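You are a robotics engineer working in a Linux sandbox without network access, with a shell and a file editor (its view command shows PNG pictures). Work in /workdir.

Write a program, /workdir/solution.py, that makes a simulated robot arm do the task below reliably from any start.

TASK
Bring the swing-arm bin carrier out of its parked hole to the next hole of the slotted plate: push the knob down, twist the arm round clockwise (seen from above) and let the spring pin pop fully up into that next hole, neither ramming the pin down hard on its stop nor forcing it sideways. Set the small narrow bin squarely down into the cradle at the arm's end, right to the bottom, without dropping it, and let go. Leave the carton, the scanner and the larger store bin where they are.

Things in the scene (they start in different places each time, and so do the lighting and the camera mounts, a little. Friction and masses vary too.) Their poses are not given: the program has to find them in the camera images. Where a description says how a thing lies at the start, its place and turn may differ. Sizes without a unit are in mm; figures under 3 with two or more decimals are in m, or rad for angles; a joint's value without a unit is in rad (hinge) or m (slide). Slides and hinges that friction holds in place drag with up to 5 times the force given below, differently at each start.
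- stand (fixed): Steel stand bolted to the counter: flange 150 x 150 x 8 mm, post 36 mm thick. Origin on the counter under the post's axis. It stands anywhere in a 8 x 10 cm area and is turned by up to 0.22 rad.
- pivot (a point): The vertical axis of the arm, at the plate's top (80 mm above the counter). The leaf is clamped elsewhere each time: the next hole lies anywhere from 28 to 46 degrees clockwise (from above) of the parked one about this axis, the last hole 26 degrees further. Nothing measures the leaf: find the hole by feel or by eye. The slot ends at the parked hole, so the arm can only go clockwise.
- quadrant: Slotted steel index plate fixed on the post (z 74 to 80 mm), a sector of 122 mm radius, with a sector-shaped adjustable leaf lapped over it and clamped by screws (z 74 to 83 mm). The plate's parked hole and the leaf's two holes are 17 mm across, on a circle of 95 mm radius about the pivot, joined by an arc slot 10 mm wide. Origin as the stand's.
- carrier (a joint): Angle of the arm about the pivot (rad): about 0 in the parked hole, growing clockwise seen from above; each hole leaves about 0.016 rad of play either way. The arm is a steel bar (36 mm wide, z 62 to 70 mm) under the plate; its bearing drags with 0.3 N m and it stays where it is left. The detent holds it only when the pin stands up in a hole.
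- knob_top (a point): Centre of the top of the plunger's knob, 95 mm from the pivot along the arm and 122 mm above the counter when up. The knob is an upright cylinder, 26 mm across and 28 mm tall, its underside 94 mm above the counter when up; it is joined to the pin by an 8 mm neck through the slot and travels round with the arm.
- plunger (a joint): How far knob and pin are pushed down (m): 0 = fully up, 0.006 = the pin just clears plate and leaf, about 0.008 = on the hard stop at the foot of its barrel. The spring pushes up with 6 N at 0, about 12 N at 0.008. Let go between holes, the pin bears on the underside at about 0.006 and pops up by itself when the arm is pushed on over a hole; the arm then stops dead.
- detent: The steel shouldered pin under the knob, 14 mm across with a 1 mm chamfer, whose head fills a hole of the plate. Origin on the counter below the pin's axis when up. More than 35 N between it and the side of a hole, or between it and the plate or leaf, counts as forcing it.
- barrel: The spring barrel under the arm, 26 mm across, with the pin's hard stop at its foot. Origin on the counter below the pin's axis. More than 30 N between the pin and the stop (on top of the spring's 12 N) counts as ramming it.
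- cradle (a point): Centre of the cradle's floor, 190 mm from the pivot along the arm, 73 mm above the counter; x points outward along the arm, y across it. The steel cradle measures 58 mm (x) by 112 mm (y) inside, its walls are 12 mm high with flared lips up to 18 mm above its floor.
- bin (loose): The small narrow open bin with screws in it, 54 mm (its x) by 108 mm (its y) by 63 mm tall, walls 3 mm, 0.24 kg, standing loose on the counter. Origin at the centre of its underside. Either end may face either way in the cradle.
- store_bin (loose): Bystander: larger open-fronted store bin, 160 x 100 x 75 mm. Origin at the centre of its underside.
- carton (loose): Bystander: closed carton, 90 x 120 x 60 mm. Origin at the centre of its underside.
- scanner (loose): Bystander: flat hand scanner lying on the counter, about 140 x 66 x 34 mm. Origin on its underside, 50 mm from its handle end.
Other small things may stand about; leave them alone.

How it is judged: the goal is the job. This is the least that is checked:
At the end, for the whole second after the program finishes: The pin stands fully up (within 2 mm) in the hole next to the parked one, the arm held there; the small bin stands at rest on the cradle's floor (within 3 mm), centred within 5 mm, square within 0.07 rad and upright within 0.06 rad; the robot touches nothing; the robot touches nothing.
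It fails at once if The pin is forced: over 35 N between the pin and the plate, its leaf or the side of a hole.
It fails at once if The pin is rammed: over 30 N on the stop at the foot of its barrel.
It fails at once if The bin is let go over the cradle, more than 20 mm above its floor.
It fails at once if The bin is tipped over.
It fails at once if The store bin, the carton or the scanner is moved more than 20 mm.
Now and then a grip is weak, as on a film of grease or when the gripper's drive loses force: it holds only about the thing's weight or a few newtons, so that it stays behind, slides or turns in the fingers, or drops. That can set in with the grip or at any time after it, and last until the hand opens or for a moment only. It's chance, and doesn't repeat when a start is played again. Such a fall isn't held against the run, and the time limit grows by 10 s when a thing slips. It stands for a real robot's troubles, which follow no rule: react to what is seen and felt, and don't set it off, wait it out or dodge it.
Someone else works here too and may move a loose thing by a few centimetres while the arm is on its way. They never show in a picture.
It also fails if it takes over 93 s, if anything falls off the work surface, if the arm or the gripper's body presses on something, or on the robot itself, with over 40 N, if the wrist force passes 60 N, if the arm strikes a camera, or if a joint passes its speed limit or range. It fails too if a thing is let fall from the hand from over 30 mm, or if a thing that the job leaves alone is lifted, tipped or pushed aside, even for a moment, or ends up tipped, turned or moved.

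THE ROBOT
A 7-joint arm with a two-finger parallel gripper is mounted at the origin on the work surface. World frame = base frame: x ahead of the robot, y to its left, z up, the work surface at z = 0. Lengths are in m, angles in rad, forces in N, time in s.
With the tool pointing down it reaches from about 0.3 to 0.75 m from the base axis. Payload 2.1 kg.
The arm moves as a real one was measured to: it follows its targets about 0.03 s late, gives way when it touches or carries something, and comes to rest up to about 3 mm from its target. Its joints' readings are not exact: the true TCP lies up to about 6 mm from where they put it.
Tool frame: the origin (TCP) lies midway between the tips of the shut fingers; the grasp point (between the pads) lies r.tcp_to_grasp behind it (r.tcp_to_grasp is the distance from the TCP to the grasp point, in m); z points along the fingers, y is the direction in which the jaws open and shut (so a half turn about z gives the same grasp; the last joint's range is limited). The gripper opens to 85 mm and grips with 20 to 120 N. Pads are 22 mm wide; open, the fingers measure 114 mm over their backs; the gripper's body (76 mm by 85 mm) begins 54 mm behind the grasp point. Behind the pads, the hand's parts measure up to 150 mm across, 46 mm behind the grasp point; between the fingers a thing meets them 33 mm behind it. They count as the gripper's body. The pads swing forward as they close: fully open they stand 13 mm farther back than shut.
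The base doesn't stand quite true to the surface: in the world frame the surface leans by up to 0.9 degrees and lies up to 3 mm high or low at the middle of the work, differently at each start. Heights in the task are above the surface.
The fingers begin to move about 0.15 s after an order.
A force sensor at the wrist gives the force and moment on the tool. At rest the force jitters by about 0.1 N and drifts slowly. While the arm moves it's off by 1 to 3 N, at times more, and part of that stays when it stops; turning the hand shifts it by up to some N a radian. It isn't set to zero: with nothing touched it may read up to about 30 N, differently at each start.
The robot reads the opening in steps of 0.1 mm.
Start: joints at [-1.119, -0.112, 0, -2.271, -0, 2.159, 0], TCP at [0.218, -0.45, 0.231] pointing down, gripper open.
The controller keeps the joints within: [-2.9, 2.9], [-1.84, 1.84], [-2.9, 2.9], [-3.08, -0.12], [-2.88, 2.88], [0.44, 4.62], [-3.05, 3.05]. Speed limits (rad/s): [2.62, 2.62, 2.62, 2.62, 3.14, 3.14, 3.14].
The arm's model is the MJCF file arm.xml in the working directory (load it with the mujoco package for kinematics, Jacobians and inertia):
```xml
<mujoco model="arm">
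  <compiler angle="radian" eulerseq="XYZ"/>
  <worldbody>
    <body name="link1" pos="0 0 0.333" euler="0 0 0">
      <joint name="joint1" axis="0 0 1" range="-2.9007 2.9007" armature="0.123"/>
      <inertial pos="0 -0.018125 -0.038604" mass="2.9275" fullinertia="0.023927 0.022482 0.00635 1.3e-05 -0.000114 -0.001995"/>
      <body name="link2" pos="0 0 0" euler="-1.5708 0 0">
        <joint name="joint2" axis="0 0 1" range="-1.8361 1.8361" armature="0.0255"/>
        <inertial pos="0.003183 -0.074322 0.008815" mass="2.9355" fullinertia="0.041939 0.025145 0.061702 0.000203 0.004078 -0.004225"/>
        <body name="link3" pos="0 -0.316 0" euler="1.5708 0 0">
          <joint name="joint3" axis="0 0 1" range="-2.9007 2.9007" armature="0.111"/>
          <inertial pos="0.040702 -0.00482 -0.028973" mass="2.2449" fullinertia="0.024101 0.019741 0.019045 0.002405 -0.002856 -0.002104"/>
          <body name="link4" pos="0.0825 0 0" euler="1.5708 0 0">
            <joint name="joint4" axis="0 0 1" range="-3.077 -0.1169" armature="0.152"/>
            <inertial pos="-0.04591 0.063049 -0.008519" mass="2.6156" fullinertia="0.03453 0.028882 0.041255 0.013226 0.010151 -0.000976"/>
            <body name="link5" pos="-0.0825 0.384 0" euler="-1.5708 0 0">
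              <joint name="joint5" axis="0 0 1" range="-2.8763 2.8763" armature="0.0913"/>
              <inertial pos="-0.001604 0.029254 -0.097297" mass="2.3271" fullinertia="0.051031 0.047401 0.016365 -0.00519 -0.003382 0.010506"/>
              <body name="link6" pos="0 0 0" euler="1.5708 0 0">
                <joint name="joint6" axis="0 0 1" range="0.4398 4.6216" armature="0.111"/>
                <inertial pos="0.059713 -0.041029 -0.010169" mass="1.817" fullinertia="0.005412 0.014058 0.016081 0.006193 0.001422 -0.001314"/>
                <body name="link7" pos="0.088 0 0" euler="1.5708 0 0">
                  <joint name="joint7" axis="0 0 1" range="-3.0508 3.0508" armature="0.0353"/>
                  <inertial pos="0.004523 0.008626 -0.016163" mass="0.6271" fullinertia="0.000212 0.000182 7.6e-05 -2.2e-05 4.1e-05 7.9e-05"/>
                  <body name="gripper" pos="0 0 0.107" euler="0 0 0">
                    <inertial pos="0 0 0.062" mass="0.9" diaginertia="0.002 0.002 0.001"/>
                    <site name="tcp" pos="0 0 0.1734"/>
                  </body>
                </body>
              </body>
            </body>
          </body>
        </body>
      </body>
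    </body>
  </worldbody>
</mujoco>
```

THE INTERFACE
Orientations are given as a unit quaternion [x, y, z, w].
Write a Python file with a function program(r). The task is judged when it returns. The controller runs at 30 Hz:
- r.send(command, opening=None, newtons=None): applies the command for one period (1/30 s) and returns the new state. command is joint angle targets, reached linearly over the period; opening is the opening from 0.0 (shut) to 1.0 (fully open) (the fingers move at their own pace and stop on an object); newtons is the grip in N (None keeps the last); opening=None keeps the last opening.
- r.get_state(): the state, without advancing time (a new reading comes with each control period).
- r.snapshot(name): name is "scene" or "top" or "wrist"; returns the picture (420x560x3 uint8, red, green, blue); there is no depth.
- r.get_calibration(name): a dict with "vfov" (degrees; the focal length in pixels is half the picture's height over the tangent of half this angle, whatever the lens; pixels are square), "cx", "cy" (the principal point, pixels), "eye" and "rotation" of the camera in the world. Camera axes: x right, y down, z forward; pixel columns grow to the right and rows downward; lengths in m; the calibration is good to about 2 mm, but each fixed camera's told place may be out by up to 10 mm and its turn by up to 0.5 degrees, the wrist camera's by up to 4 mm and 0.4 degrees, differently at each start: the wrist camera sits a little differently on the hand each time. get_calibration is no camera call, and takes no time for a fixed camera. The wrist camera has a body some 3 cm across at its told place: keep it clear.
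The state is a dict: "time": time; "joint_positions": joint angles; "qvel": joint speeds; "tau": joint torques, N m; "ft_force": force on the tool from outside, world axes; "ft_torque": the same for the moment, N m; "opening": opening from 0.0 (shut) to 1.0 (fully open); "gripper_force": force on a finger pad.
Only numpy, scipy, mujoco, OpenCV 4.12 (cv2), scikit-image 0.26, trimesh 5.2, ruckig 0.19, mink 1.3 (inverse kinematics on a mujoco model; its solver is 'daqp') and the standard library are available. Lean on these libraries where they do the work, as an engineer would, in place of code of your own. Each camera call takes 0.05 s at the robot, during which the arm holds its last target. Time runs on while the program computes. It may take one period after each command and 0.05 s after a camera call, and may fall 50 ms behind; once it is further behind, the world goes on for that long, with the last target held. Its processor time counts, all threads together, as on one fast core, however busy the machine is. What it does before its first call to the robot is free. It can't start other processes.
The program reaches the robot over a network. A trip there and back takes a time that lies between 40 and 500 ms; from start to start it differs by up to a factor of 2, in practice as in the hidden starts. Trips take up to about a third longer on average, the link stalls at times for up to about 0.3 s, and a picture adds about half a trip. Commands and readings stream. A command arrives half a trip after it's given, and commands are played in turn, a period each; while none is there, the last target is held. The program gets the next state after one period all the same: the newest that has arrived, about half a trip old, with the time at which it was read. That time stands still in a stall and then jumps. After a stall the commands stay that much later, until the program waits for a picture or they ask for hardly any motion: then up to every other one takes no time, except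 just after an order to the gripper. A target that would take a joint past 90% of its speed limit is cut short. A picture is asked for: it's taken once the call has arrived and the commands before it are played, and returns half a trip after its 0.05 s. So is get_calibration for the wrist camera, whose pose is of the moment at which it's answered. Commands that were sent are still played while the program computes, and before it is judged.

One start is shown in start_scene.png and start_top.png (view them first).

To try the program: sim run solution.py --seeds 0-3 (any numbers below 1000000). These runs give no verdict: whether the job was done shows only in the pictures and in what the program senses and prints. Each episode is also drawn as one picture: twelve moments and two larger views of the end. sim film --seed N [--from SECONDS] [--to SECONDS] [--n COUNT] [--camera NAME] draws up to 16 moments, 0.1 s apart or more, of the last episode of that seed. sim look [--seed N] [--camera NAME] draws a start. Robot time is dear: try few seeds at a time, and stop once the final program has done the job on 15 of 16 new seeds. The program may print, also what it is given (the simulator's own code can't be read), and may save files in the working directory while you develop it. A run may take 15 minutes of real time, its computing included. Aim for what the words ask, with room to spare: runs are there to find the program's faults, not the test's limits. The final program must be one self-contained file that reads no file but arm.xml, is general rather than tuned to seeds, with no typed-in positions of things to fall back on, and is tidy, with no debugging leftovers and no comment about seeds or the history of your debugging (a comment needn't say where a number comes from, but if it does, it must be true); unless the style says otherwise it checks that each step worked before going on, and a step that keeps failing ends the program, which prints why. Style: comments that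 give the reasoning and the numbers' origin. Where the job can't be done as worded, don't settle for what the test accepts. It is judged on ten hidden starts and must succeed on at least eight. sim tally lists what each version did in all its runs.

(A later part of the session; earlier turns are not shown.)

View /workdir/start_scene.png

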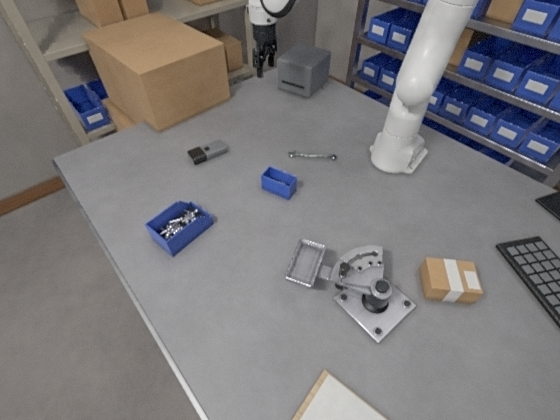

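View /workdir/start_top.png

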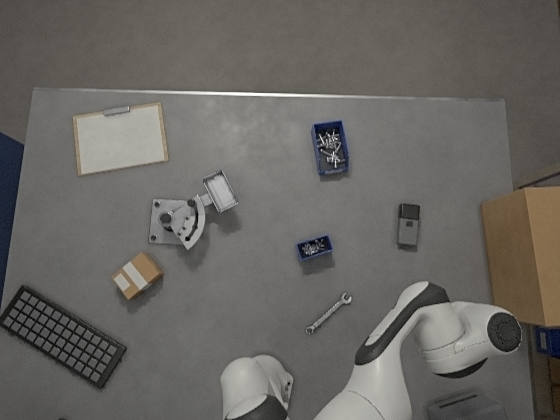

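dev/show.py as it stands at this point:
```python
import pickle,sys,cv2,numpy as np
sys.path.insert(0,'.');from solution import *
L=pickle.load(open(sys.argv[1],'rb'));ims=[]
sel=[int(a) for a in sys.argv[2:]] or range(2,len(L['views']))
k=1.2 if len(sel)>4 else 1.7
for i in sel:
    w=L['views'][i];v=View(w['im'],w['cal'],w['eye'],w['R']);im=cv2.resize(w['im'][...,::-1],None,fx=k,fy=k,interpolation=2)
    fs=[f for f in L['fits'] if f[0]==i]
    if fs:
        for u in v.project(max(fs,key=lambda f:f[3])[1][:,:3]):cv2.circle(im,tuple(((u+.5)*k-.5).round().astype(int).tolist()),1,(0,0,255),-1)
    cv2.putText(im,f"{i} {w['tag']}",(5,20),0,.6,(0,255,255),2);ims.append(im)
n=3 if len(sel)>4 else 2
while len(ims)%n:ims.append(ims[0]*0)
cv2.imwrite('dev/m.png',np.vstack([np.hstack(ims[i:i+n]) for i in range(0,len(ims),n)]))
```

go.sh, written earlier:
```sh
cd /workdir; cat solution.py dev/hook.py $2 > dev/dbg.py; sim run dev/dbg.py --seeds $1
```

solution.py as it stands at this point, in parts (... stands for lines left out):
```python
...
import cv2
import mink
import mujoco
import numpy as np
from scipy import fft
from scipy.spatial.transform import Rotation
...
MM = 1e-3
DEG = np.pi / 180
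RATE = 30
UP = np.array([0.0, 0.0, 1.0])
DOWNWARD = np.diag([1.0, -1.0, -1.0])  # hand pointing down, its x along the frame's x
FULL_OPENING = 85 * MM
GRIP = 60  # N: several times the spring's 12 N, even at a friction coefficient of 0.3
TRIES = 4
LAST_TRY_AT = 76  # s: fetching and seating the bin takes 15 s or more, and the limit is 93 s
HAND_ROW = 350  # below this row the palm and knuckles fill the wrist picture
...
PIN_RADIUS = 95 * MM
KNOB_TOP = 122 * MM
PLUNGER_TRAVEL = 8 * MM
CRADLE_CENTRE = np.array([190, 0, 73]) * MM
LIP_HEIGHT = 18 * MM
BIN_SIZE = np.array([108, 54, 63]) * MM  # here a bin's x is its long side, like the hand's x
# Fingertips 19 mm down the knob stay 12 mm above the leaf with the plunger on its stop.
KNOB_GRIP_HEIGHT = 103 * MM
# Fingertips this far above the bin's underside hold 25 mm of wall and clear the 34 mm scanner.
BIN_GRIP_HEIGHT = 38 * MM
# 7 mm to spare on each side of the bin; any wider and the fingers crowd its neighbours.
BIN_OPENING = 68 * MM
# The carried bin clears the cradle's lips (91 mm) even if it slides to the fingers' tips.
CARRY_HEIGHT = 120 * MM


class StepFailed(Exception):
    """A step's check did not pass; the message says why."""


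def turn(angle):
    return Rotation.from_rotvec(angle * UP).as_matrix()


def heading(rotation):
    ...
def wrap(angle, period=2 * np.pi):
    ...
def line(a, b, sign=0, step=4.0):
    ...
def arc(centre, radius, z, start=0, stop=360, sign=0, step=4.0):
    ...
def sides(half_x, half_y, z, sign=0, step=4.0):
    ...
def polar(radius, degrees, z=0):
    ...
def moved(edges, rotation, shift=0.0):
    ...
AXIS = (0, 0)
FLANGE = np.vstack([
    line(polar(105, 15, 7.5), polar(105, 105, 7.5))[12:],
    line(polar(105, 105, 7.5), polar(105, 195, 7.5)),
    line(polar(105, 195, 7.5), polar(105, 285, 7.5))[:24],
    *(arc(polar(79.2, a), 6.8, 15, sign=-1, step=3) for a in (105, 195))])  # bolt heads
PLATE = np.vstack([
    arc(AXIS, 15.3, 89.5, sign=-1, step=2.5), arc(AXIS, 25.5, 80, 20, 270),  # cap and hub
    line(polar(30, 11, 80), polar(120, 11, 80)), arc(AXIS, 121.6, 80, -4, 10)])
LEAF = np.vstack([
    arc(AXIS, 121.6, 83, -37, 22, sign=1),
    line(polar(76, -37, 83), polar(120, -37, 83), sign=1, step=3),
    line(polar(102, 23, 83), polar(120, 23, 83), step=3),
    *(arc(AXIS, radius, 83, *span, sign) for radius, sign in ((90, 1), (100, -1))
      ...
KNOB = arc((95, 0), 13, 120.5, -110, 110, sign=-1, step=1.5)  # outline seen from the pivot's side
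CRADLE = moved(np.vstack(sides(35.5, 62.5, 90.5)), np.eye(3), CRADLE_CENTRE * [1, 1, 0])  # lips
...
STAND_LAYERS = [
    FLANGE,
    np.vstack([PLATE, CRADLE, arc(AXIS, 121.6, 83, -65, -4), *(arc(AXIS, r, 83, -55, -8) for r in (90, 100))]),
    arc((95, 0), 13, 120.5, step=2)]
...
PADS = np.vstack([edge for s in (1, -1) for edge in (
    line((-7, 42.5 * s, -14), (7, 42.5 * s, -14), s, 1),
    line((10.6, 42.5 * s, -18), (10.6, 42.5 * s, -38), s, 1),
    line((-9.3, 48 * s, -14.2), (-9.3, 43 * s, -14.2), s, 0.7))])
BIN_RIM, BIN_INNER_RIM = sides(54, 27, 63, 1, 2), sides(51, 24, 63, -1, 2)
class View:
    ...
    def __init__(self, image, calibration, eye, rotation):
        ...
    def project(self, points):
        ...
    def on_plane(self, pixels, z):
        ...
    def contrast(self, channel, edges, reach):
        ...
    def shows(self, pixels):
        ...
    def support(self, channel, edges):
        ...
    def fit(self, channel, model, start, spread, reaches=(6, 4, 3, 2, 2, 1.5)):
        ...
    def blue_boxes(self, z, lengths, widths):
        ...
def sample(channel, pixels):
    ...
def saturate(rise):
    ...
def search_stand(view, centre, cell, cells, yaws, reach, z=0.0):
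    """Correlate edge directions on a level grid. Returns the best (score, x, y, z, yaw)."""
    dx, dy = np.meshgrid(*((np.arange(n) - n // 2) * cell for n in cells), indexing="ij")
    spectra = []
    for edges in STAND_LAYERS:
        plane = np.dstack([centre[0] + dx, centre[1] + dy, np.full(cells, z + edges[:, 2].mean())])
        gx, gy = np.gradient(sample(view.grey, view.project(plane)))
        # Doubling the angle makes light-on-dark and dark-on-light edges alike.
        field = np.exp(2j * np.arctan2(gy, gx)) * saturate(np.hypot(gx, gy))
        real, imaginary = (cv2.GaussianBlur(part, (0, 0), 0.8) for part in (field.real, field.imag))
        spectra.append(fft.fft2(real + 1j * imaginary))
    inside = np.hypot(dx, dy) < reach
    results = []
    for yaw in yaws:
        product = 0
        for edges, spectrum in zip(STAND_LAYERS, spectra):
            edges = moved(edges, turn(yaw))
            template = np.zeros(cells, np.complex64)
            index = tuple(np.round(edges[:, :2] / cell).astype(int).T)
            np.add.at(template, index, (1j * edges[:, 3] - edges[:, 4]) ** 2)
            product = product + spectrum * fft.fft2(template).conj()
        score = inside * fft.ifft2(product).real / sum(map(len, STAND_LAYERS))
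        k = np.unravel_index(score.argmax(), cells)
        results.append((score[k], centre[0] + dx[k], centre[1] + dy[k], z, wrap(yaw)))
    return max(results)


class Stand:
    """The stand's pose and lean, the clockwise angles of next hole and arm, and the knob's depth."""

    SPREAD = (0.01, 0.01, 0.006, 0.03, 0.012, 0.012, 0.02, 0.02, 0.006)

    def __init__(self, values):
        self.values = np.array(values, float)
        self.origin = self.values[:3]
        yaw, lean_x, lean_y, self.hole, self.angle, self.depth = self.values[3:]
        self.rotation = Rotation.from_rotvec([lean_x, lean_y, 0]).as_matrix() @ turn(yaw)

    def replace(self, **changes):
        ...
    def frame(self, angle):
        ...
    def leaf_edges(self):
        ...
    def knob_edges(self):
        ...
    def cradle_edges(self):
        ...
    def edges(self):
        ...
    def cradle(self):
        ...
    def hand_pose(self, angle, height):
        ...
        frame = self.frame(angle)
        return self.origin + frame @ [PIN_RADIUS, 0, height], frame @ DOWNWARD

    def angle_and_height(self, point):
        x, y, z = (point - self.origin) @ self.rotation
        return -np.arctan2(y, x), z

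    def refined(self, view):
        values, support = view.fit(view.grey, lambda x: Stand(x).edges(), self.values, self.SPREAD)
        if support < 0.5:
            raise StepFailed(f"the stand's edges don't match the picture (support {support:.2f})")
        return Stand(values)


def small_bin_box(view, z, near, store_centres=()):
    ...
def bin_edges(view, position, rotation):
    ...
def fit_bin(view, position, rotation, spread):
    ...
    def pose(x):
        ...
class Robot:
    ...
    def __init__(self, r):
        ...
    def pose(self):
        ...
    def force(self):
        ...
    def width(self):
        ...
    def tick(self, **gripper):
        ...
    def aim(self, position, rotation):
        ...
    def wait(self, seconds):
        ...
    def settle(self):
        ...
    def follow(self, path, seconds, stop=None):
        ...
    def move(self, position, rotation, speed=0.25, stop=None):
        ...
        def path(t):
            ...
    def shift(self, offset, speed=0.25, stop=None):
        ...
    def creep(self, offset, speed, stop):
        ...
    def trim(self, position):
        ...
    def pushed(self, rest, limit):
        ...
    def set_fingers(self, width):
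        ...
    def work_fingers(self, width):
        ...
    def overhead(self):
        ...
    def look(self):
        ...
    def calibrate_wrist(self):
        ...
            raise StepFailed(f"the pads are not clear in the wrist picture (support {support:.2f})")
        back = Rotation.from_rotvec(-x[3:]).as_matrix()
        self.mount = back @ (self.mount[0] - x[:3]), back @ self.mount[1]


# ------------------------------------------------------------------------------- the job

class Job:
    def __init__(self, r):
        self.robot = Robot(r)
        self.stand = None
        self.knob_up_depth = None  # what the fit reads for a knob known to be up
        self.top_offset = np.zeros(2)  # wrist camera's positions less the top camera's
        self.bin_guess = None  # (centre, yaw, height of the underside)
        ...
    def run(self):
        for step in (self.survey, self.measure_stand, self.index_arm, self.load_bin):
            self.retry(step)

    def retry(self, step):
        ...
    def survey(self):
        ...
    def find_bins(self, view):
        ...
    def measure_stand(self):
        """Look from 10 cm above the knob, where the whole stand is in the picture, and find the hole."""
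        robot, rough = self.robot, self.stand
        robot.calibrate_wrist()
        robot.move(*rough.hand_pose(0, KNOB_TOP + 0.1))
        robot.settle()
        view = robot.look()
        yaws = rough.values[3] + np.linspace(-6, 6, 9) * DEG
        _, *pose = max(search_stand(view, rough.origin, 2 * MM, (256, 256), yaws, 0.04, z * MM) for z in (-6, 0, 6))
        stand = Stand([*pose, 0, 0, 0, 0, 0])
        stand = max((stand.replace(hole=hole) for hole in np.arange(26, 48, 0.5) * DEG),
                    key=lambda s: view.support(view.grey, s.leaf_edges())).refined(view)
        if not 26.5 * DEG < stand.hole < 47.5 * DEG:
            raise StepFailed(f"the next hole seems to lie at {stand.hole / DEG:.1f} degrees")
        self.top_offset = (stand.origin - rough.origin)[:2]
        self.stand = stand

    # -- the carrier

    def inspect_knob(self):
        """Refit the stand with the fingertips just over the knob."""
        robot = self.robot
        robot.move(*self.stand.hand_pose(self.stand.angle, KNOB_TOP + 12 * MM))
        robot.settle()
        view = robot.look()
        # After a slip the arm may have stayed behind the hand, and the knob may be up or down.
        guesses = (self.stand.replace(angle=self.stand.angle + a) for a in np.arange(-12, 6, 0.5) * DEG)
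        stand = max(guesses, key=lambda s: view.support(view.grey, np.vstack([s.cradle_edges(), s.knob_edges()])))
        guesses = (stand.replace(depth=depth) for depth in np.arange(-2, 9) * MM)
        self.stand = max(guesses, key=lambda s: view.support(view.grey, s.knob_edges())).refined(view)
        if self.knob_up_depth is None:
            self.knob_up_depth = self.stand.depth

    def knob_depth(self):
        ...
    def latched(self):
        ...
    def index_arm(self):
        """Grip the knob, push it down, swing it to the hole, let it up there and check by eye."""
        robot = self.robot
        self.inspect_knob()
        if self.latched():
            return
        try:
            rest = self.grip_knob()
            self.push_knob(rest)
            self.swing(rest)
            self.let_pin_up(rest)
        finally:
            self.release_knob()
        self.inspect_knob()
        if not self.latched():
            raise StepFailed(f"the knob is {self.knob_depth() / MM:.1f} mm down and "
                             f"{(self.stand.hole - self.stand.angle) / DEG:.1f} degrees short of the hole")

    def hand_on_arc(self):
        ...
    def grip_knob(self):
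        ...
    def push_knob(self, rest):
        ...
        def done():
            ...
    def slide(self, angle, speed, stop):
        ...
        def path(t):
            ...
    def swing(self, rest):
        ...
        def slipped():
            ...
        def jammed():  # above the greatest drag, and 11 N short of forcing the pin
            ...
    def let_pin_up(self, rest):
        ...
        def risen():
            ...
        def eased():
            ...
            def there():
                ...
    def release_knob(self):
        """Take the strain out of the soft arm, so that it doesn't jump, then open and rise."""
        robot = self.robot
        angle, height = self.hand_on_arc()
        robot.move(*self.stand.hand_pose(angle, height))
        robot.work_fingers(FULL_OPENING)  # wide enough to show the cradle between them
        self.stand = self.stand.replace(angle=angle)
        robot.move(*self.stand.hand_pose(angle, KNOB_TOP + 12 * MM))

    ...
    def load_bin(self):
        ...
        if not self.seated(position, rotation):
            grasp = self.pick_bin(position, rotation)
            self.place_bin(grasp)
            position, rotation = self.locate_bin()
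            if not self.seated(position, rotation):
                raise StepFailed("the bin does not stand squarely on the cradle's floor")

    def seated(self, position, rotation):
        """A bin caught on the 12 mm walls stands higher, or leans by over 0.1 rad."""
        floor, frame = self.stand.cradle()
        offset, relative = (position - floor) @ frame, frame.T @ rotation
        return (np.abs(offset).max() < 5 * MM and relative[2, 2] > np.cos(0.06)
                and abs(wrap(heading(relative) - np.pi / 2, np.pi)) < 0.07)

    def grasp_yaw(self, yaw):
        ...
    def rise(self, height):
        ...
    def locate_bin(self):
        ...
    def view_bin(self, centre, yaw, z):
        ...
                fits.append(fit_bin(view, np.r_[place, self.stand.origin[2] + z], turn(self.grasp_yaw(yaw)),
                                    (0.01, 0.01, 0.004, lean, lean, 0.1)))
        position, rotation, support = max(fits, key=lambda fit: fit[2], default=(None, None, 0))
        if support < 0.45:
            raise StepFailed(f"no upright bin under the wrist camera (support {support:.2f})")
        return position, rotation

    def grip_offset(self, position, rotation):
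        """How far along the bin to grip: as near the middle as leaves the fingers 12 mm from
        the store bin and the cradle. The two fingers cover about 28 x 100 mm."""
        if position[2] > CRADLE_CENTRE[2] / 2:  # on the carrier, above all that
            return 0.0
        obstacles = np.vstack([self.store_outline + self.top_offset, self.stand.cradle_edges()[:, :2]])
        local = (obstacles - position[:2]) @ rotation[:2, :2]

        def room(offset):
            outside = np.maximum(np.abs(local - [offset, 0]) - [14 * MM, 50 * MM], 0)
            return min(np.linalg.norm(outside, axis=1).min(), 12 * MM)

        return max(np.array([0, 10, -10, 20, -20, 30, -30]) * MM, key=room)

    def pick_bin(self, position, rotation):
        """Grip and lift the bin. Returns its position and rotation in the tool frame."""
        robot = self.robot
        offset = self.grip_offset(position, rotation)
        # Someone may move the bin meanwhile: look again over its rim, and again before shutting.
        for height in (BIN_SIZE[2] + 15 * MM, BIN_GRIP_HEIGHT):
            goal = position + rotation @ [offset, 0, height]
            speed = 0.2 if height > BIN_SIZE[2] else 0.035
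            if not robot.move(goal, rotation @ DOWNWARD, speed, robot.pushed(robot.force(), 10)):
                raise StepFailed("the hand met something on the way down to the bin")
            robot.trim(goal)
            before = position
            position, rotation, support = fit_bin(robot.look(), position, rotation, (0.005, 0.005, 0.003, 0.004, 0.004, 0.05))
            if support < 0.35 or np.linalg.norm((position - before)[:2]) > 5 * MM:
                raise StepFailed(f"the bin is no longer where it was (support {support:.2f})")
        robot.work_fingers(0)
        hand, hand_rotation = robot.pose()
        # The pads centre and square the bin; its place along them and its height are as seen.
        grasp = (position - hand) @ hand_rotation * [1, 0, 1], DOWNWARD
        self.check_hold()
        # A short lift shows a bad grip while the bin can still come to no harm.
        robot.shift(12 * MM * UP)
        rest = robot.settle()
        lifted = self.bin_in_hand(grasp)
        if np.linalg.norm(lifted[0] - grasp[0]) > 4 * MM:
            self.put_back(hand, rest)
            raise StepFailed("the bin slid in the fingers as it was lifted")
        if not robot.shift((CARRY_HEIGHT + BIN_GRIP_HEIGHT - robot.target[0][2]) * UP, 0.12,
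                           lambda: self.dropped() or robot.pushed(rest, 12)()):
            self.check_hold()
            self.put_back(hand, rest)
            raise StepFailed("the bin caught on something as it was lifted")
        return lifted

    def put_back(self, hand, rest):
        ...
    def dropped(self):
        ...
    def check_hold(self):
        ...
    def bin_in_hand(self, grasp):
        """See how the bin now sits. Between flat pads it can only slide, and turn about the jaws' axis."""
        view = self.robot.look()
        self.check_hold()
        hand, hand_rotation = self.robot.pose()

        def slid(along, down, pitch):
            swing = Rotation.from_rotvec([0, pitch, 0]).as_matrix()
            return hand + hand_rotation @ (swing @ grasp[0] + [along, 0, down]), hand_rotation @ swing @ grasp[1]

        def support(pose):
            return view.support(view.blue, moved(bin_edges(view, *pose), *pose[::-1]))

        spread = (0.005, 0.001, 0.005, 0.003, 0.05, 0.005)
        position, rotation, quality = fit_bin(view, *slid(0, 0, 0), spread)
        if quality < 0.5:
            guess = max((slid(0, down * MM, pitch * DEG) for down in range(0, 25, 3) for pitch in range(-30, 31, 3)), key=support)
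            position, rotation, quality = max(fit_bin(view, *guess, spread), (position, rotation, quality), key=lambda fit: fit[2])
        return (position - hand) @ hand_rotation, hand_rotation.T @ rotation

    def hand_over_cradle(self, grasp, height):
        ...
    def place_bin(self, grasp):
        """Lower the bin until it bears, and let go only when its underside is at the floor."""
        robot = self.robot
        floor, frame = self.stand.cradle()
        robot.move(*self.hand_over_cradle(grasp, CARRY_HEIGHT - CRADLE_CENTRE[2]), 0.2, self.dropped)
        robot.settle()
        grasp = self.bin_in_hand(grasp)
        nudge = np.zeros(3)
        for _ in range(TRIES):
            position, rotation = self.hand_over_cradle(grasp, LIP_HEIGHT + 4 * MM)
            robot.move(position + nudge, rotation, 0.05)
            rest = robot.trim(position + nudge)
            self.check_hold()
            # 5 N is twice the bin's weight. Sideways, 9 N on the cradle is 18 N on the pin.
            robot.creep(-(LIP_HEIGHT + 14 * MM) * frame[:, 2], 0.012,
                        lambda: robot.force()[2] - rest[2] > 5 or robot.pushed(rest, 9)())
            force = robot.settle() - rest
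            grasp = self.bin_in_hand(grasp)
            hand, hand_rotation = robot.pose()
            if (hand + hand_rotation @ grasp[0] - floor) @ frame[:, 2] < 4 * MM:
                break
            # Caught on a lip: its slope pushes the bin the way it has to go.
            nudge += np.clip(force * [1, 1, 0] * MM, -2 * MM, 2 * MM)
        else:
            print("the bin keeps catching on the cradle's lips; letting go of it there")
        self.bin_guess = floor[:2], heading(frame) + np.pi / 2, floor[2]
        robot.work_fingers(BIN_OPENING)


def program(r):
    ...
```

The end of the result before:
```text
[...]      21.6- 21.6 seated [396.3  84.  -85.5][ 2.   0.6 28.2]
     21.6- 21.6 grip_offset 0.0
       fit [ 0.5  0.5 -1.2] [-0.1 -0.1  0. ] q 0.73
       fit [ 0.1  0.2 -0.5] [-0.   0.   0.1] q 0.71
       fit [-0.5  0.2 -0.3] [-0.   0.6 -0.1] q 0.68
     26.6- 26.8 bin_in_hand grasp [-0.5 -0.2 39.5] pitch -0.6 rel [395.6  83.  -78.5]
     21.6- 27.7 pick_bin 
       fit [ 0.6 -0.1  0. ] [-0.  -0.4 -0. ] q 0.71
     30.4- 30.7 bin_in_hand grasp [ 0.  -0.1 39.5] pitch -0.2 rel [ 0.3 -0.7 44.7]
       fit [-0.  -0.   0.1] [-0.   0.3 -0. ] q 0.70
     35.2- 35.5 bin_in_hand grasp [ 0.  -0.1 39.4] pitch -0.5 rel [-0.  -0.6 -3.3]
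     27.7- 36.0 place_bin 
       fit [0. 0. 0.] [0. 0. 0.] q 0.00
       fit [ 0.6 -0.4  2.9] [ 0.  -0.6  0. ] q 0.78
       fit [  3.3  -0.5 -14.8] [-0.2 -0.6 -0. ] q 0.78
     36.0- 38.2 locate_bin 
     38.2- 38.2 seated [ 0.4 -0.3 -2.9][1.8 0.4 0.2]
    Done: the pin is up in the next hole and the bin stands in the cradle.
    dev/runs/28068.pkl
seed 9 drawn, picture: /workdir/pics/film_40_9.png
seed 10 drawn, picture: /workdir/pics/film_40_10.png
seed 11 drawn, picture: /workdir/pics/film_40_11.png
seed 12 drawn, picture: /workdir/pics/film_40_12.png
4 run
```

```bash
cd /workdir && python dev/show.py dev/runs/32686.pkl 5 7 8 9; cp dev/m.png dev/m1.png; python dev/show.py dev/runs/28068.pkl 2 3 4 11
```

View /workdir/dev/m1.png

View /workdir/dev/m.png

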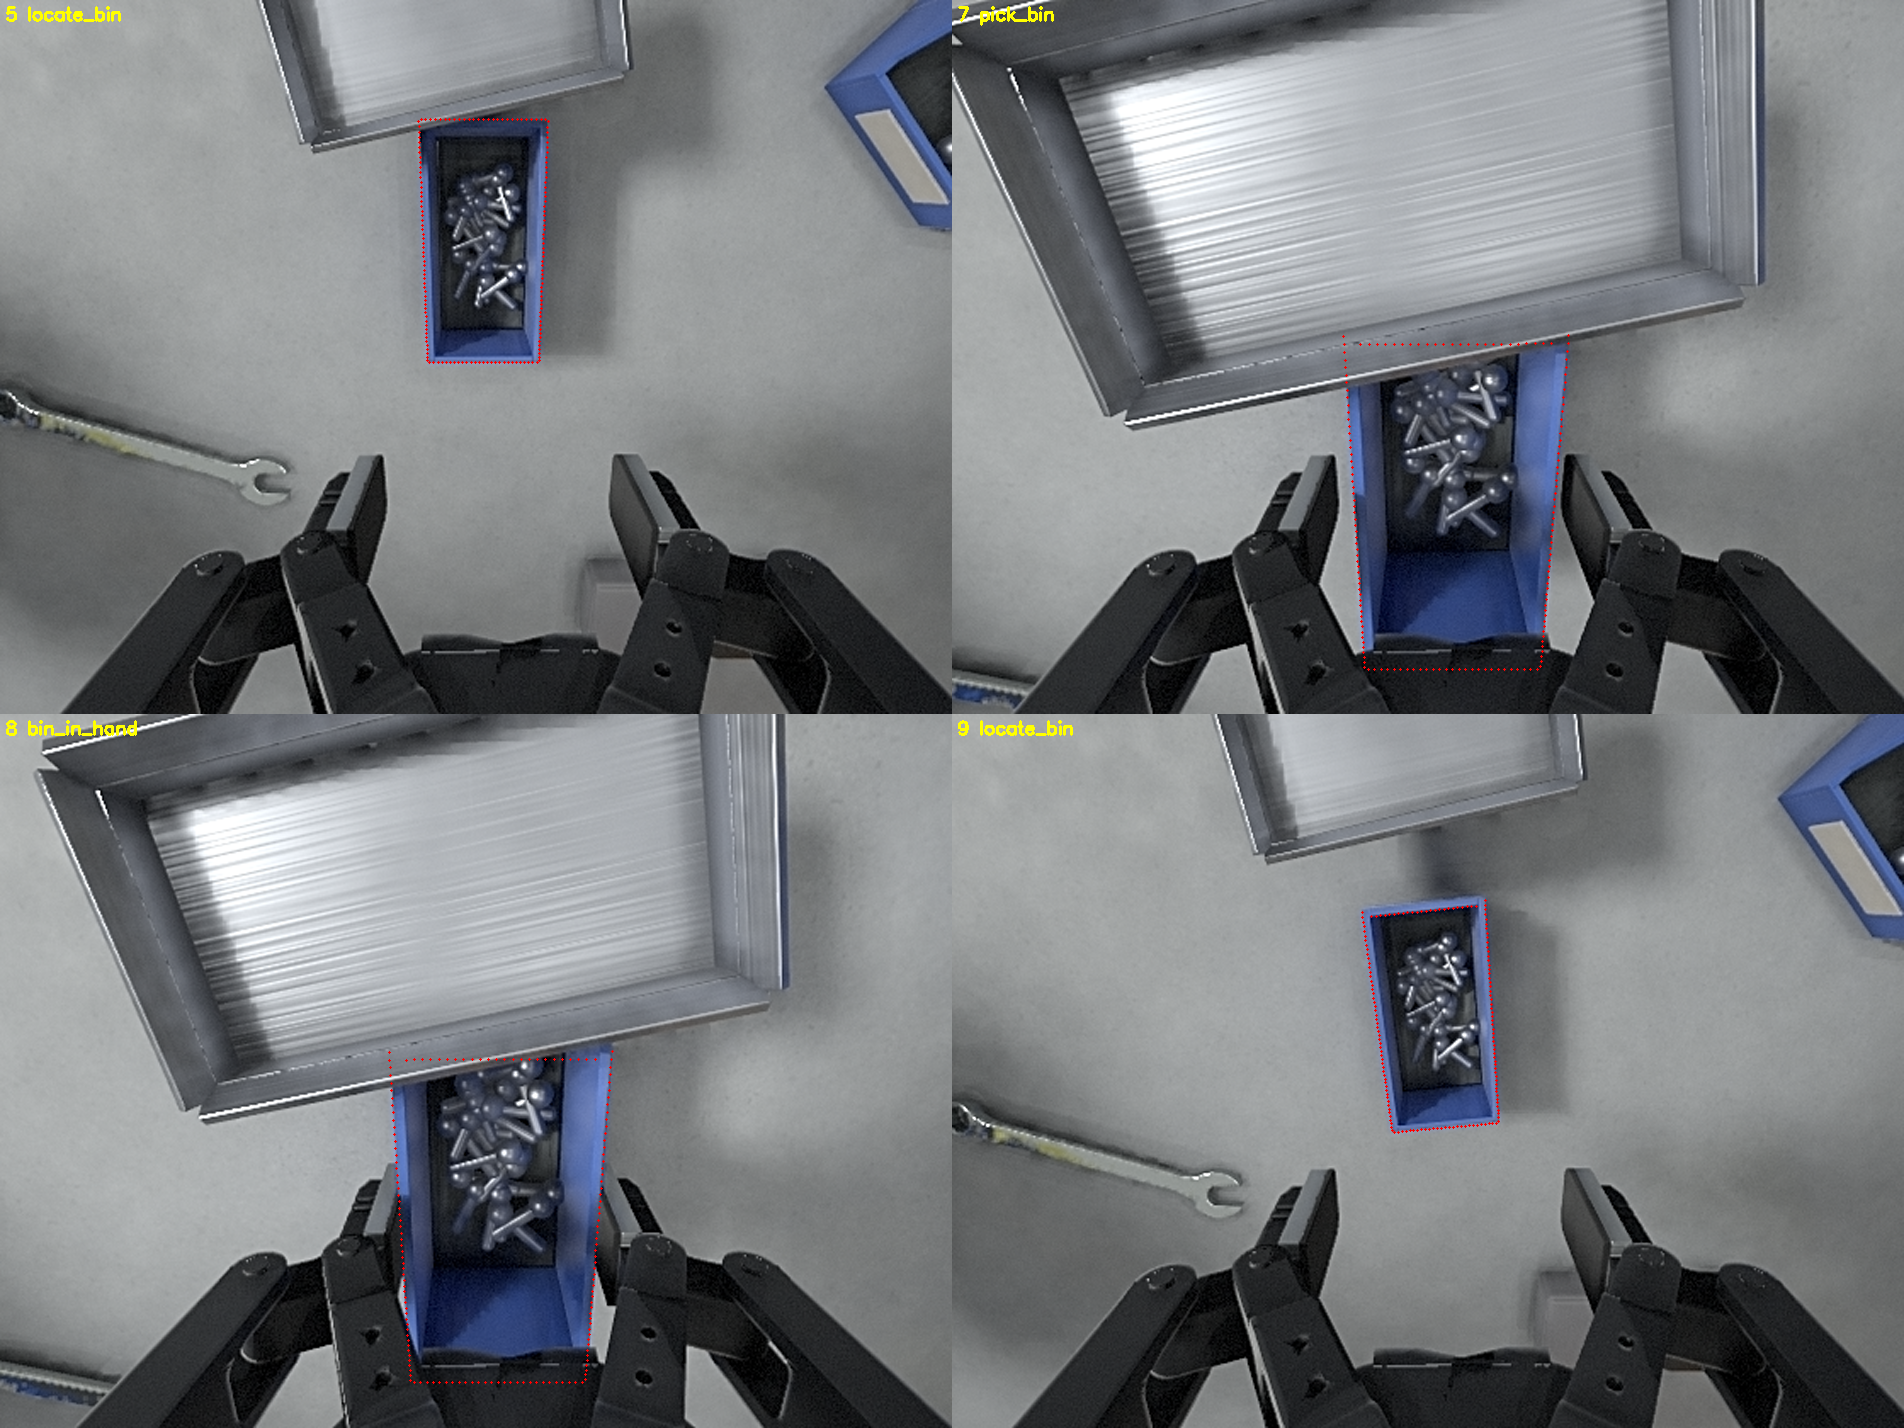

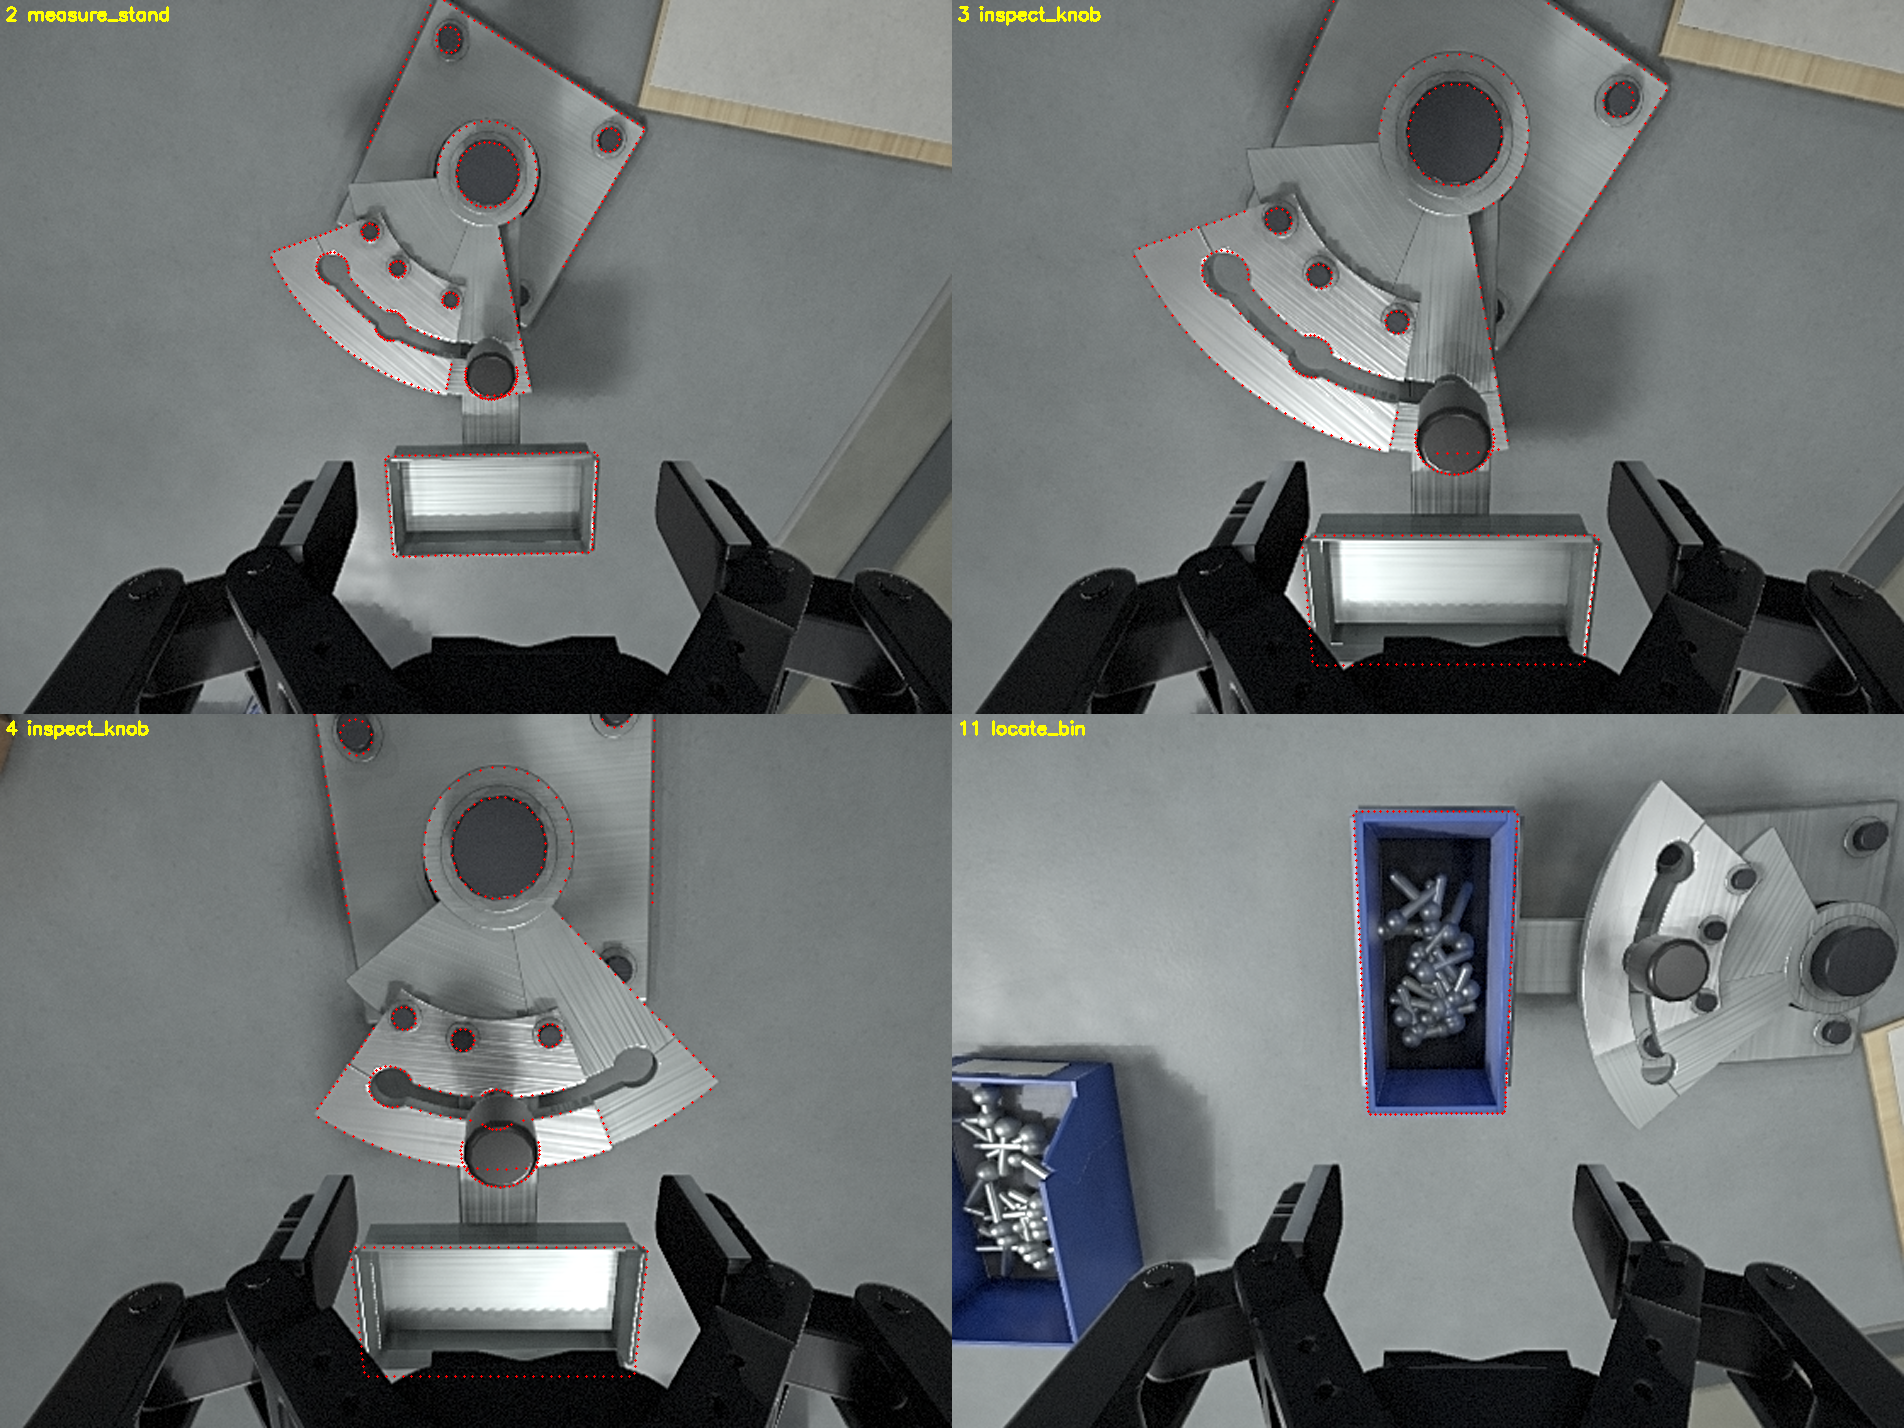

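```bash
cd /workdir && python - <<'E'
s=open('solution.py').read()
def rep(a,b):
    global s
    assert s.count(a)==1,a
    s=s.replace(a,b)
rep('''    SPREAD = (0.01, 0.01, 0.006, 0.03, 0.012, 0.012, 0.02, 0.02, 0.006)

''','')
rep('''    def refined(self, view):
        values, support = view.fit(view.grey, lambda x: Stand(x).edges(), self.values, self.SPREAD)
''','''    def refined(self, view, lean_spread):
        spread = (0.01, 0.01, 0.006, 0.03, lean_spread, lean_spread, 0.02, 0.02, 0.006)
        values, support = view.fit(view.grey, lambda x: Stand(x).edges(), self.values, spread)
''')
rep("s.leaf_edges())).refined(view)","s.leaf_edges())).refined(view, 0.008)")
rep('''        self.stand = max(guesses, key=lambda s: view.support(view.grey, s.knob_edges())).refined(view)
        if self.knob_up_depth is None:
            self.knob_up_depth = self.stand.depth
''','''        # From this close too little of the flange shows to improve on the lean.
        self.stand = max(guesses, key=lambda s: view.support(view.grey, s.knob_edges())).refined(view, 0.001)
''')
rep('''        self.stand = stand

''','''        self.stand = stand
        self.inspect_knob()
        self.knob_up_depth = self.stand.depth

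''')
rep('''        robot.move(*self.stand.hand_pose(self.stand.angle, KNOB_TOP + 12 * MM))
        robot.settle()
        view = robot.look()
        # After''','''        robot.set_fingers(FULL_OPENING)  # wide enough to show the cradle between them
        robot.move(*self.stand.hand_pose(self.stand.angle, KNOB_TOP + 12 * MM))
        robot.settle()
        view = robot.look()
        # After''')
rep("robot.work_fingers(FULL_OPENING)  # wide enough to show the cradle between them\n","robot.work_fingers(FULL_OPENING)\n")
rep('''        for step in (self.survey, self.measure_stand, self.index_arm, self.load_bin):
            self.retry(step)
''','''        self.retry(self.survey)
        self.retry(self.measure_stand)
        early = self.swing_would_block_bin()
        if early:
            print("The swung cradle would stand in the way of the bin, so the bin goes in first.")
            self.retry(self.load_bin)
            self.robot.move(*self.stand.hand_pose(self.stand.angle, KNOB_TOP + 0.06))
        self.retry(self.index_arm)
        if early:
            self.expect_bin_in_cradle()
        self.retry(self.load_bin)  # only a check if the bin is in already
''')
rep('''    def seated(self''','''    def expect_bin_in_cradle(self):
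        floor, frame = self.stand.cradle()
        self.bin_guess = floor[:2], heading(frame) + np.pi / 2, floor[2]

    def seated(self''')
rep('''        self.bin_guess = floor[:2], heading(frame) + np.pi / 2, floor[2]
        robot.work''','''        self.expect_bin_in_cradle()
        robot.work''')
rep('''        """A bin caught on the 12 mm walls stands higher, or leans by over 0.1 rad."""''','''        """A bin caught on the 12 mm walls stands 6 mm or more too high, or leans by over 0.1 rad."""''')
rep("np.abs(offset).max() < 5 * MM and","np.all(np.abs(offset) < np.array([5, 5, 6]) * MM) and")
rep('''frame[:, 2] < 4 * MM:
                break''','''frame[:, 2] < 6 * MM:  # the lips begin at 12 mm
                break''')
a=s.index('    def grip_offset');b=s.index('        # Someone may move the bin meanwhile')
s=s[:a]+'''    def swing_would_block_bin(self):
        """The cradle passes over the bin, and may come to rest where the fingers or the bin must go."""
        centre, yaw, _ = self.bin_guess

        def room_with_arm_at(angle):
            cradle = (self.stand.replace(angle=angle).cradle_edges()[:, :2] - centre - self.top_offset) @ turn(yaw)[:2, :2]
            fingers = max(room(cradle - [offset, 0], FINGER_FOOTPRINT) for offset in GRIP_OFFSETS)
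            return min(fingers, room(cradle, BIN_SIZE[:2]))

        return room_with_arm_at(self.stand.hole) < room_with_arm_at(self.stand.angle)

    def plan_pick(self, position, rotation):
        """How far along the bin to grip it, and how to sidestep with it before lifting: as
        little of either as keeps fingers and bin clear of the store bin and the cradle."""
        if position[2] > CRADLE_CENTRE[2] / 2:  # on the carrier, above all that
            return 0.0, np.zeros(3)
        obstacles = np.vstack([self.store_outline + self.top_offset, self.stand.cradle_edges()[:, :2]])
        obstacles = (obstacles - position[:2]) @ rotation[:2, :2]
        offset = max(GRIP_OFFSETS, key=lambda o: room(obstacles - [o, 0], FINGER_FOOTPRINT))
        steps = [np.array(polar(size * MM, way)) for size in (0, 10, 20, 30) for way in range(0, 360, 45)]
        step = max(steps, key=lambda s: min(room(obstacles - s[:2], BIN_SIZE[:2]),
                                            room(obstacles - s[:2] - [offset, 0], FINGER_FOOTPRINT)))
        return offset, turn(heading(rotation)) @ step

    def pick_bin(self, position, rotation):
        """Grip and lift the bin. Returns its position and rotation in the tool frame."""
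        robot = self.robot
        offset, sidestep = self.plan_pick(position, rotation)
'''+s[b:]
rep('''        # A short lift shows a bad grip while the bin can still come to no harm.
        robot.shift(12 * MM * UP)
''','''        if sidestep.any():  # the cradle's underside is only 7 mm above the bin's rim
            robot.shift(4 * MM * UP)
            robot.shift(sidestep, 0.03, robot.pushed(robot.force(), 10))
            hand = np.r_[robot.target[0][:2], hand[2]]
        # A short lift shows a bad grip while the bin can still come to no harm.
        robot.shift((hand[2] + 12 * MM - robot.target[0][2]) * UP)
''')
rep('''            self.put_back(hand, rest)
            raise StepFailed("the bin slid''','''            self.put_back(hand, rest)
            raise StepFailed("the bin slid''')
rep('''        return (position - hand) @ hand_rotation, hand_rotation.T @ rotation
''','''        seen = (position - hand) @ hand_rotation, hand_rotation.T @ rotation
        # The fit wanders by some 2 mm and 1.5 degrees, so only more than that is a slip.
        turned = Rotation.from_matrix(seen[1] @ grasp[1].T).magnitude()
        return seen if np.linalg.norm(seen[0] - grasp[0]) > 3.5 * MM or turned > 3 * DEG else grasp
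''')
rep('''        if np.linalg.norm(lifted[0] - grasp[0]) > 4 * MM:''','''        if np.linalg.norm(lifted[0] - grasp[0]) > 5 * MM:''')
rep('''CARRY_HEIGHT = 120 * MM
''','''CARRY_HEIGHT = 120 * MM
# What the fingers cover at that opening, with a little to spare, and where along the bin they may grip.
FINGER_FOOTPRINT = np.array([28, 100]) * MM
GRIP_OFFSETS = np.array([0, 10, -10, 20, -20, 30, -30]) * MM
''')
rep('''class Job:''','''def room(points, size):
    """Gap between points and a rectangle about the origin; 12 mm is ample, so no more is counted."""
    return min(np.linalg.norm(np.maximum(np.abs(points) - size / 2, 0), axis=1).min(), 12 * MM)


class Job:''')
rep('''        robot = self.robot
        self.inspect_knob()
        if self.latched():''','''        self.inspect_knob()
        if self.latched():''')
open('solution.py','w').write(s)
E
sed -i 's/grip_offset/plan_pick/g' dev/hook.py
sed -i "s/^_L=dict/np.set_printoptions(suppress=True)\n_L=dict/" dev/hook.py
echo 'Job.swing_would_block_bin=lambda s:False' > dev/noearly.py
sh dev/go.sh 10; sh dev/go.sh 10 dev/noearly.py | tail -32
```

```text
seed 10: ran (48.63 s, 0.34 s of it while the program computed)
  peaks (forces smoothed over 0.04 s; joint_speed as a share of its limit): {'wrist_N': 18.75, 'joint_speed': 0.57}
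  printed:
      0.0-  0.0 survey 
       fit [1.5 2.2 1.3] [-0.   0.  -0.2] q 0.91
       stand [532.5  67.8   0.3] [-68.57  -0.3    0.8   38.14   0.14] 0.7 q 0.82
       stand [532.8  68.1   0.6] [-68.25  -0.31   0.82  38.49   0.42] 0.6 q 0.77
      4.0-  6.2 inspect_knob 
      0.0-  6.2 measure_stand 
    The swung cradle would stand in the way of the bin, so the bin goes in first.
       fit [-0.4  0.2  3.1] [0.  0.  0.1] q 0.75
      6.2- 10.2 locate_bin 
     10.2- 10.2 seated [  26.2 -172.2  -72.5][-0.3 -0.8 40.5]
     10.2- 10.2 plan_pick (np.float64(0.0), array([0., 0., 0.]))
       fit [ 0.5  0.6 -1.6] [0.  0.1 0.1] q 0.76
       fit [ 0.3  0.1 -0.2] [0. 0. 0.] q 0.75
       fit [-0.8  0.2 -0.3] [-0.   0.7 -0.1] q 0.74
     16.1- 16.5 bin_in_hand grasp [ 0.  -0.  38.7] pitch 0.0 rel [  24.8 -172.6  -63.8]
     10.2- 17.4 pick_bin 
       fit [-1.3  0.2 -0.4] [-0.  1. -0.] q 0.75
     18.9- 19.2 bin_in_hand grasp [ 0.  -0.  38.7] pitch 0.0 rel [-0.3  0.1 44.9]
       fit [-1.4  0.2 -0.3] [-0.  1.  0.] q 0.75
     23.5- 23.9 bin_in_hand grasp [ 0.  -0.  38.7] pitch 0.0 rel [-0.3  0.1  0.6]
     17.4- 24.6 place_bin 
       fit [-0.6  0.6  2.1] [0.4 0.4 0.2] q 0.80
       fit [  2.    0.5 -15.6] [0.2 0.6 0.2] q 0.80
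     24.6- 26.9 locate_bin 
     26.9- 26.9 seated [-0.2 -0.5  2.2][ 0.4 -0.5  0. ]
       stand [532.8  68.1   0.4] [-68.25  -0.31   0.84  38.48   0.47] 0.5 q 0.77
     29.0- 30.8 inspect_knob 
     30.8- 32.8 grip_knob left 63.4 h 103.4
     32.8- 35.2 push_knob left 63.4 h 95.0 Fz 17.2 maxz 17.3 maxxy 4.5
     35.2- 39.3 swing left -0.1 h 94.4 Fz 18.4 maxz 19.9 maxxy 4.4
     39.3- 41.2 let_pin_up left -0.4 h 100.3 Fz 6.8 maxz 18.7 maxxy 2.5
     41.2- 42.8 release_knob 
       stand [532.8  68.9   0.8] [-68.58  -0.31   0.83  38.2   38.07] 0.6 q 0.75
     42.8- 43.8 inspect_knob 
       fit [ 3.8 13.  -1. ] [-0.  -0.  -3.8] q 0.15
       fit [-1.2 -0.1  2.7] [-0.1  0.5  0.2] q 0.78
       fit [  1.6  -0.  -15.2] [0.  0.7 0.2] q 0.78
     43.8- 47.2 locate_bin 
     47.2- 47.2 seated [ 0.5 -0.7  0.9][ 0.5 -0.2  0.1]
    Done: the pin is up in the next hole and the bin stands in the cradle.
    dev/runs/32686.pkl
seed 10 drawn, picture: /workdir/pics/film_41_10.png
1 run
       stand [532.8  68.1   0.6] [-68.27  -0.31   0.85  38.46   0.39] 0.6 q 0.78
      6.1-  6.9 inspect_knob 
      6.9-  9.0 grip_knob left 63.4 h 103.4
      9.0- 11.4 push_knob left 63.4 h 95.0 Fz 16.6 maxz 16.9 maxxy 4.2
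     11.4- 15.8 swing left -0.1 h 94.4 Fz 17.5 maxz 19.1 maxxy 4.6
     15.8- 17.6 let_pin_up left -0.4 h 100.2 Fz 6.0 maxz 17.7 maxxy 2.9
     17.6- 19.1 release_knob 
       stand [532.8  68.8   0.6] [-68.56  -0.31   0.85  38.18  38.15] 0.5 q 0.75
     19.1- 20.3 inspect_knob 
       fit [-0.1 -0.3  2.3] [-0.  0.  0.] q 0.69
     20.3- 22.9 locate_bin 
     22.9- 22.9 seated [ 87.1  -3.5 -73.3][   1.1   -0.  -101.4]
     22.9- 22.9 plan_pick (np.float64(0.0), array([-0.00942727, -0.01763878,  0.        ]))
       fit [-0.2  0.5 -0.9] [-0.  0.  0.] q 0.62
       fit [ 2.6  0.1 -0.3] [-0.  0.  0.] q 0.54
       fit [-3.1 -0.1 -0.3] [ 0.   0.6 -0. ] q 0.73
     28.9- 29.3 bin_in_hand grasp [ 2.3 -0.  39. ] pitch 0.0 rel [109.3  -8.3 -63.9]
     22.9- 30.2 pick_bin 
       fit [-3.4 -0.  -0.4] [-0.   0.7 -0. ] q 0.74
     32.9- 33.3 bin_in_hand grasp [ 2.3 -0.  39. ] pitch 0.0 rel [-0.4 -1.3 45.4]
       fit [-3.5  0.  -0.4] [-0.   0.8 -0. ] q 0.74
     36.7- 37.1 bin_in_hand grasp [-1.2 -0.  39.5] pitch -0.8 rel [-0.3 -2.4  4.7]
     30.2- 37.7 place_bin 
       fit [ 3.9 13.3 -1. ] [-0. -0. -4.] q 0.15
       fit [-1.9 -0.3  2.8] [-0.3  1.5 -0.1] q 0.78
       fit [  0.3  -0.6 -15. ] [-0.5  2.1 -0.1] q 0.78
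     37.7- 40.1 locate_bin 
     40.1- 40.1 seated [ 1.6 -2.8  1.2][ 0.1  1.4 -0.4]
    Done: the pin is up in the next hole and the bin stands in the cradle.
    dev/runs/32686.pkl
seed 10 drawn, picture: /workdir/pics/film_42_10.png
1 run
```

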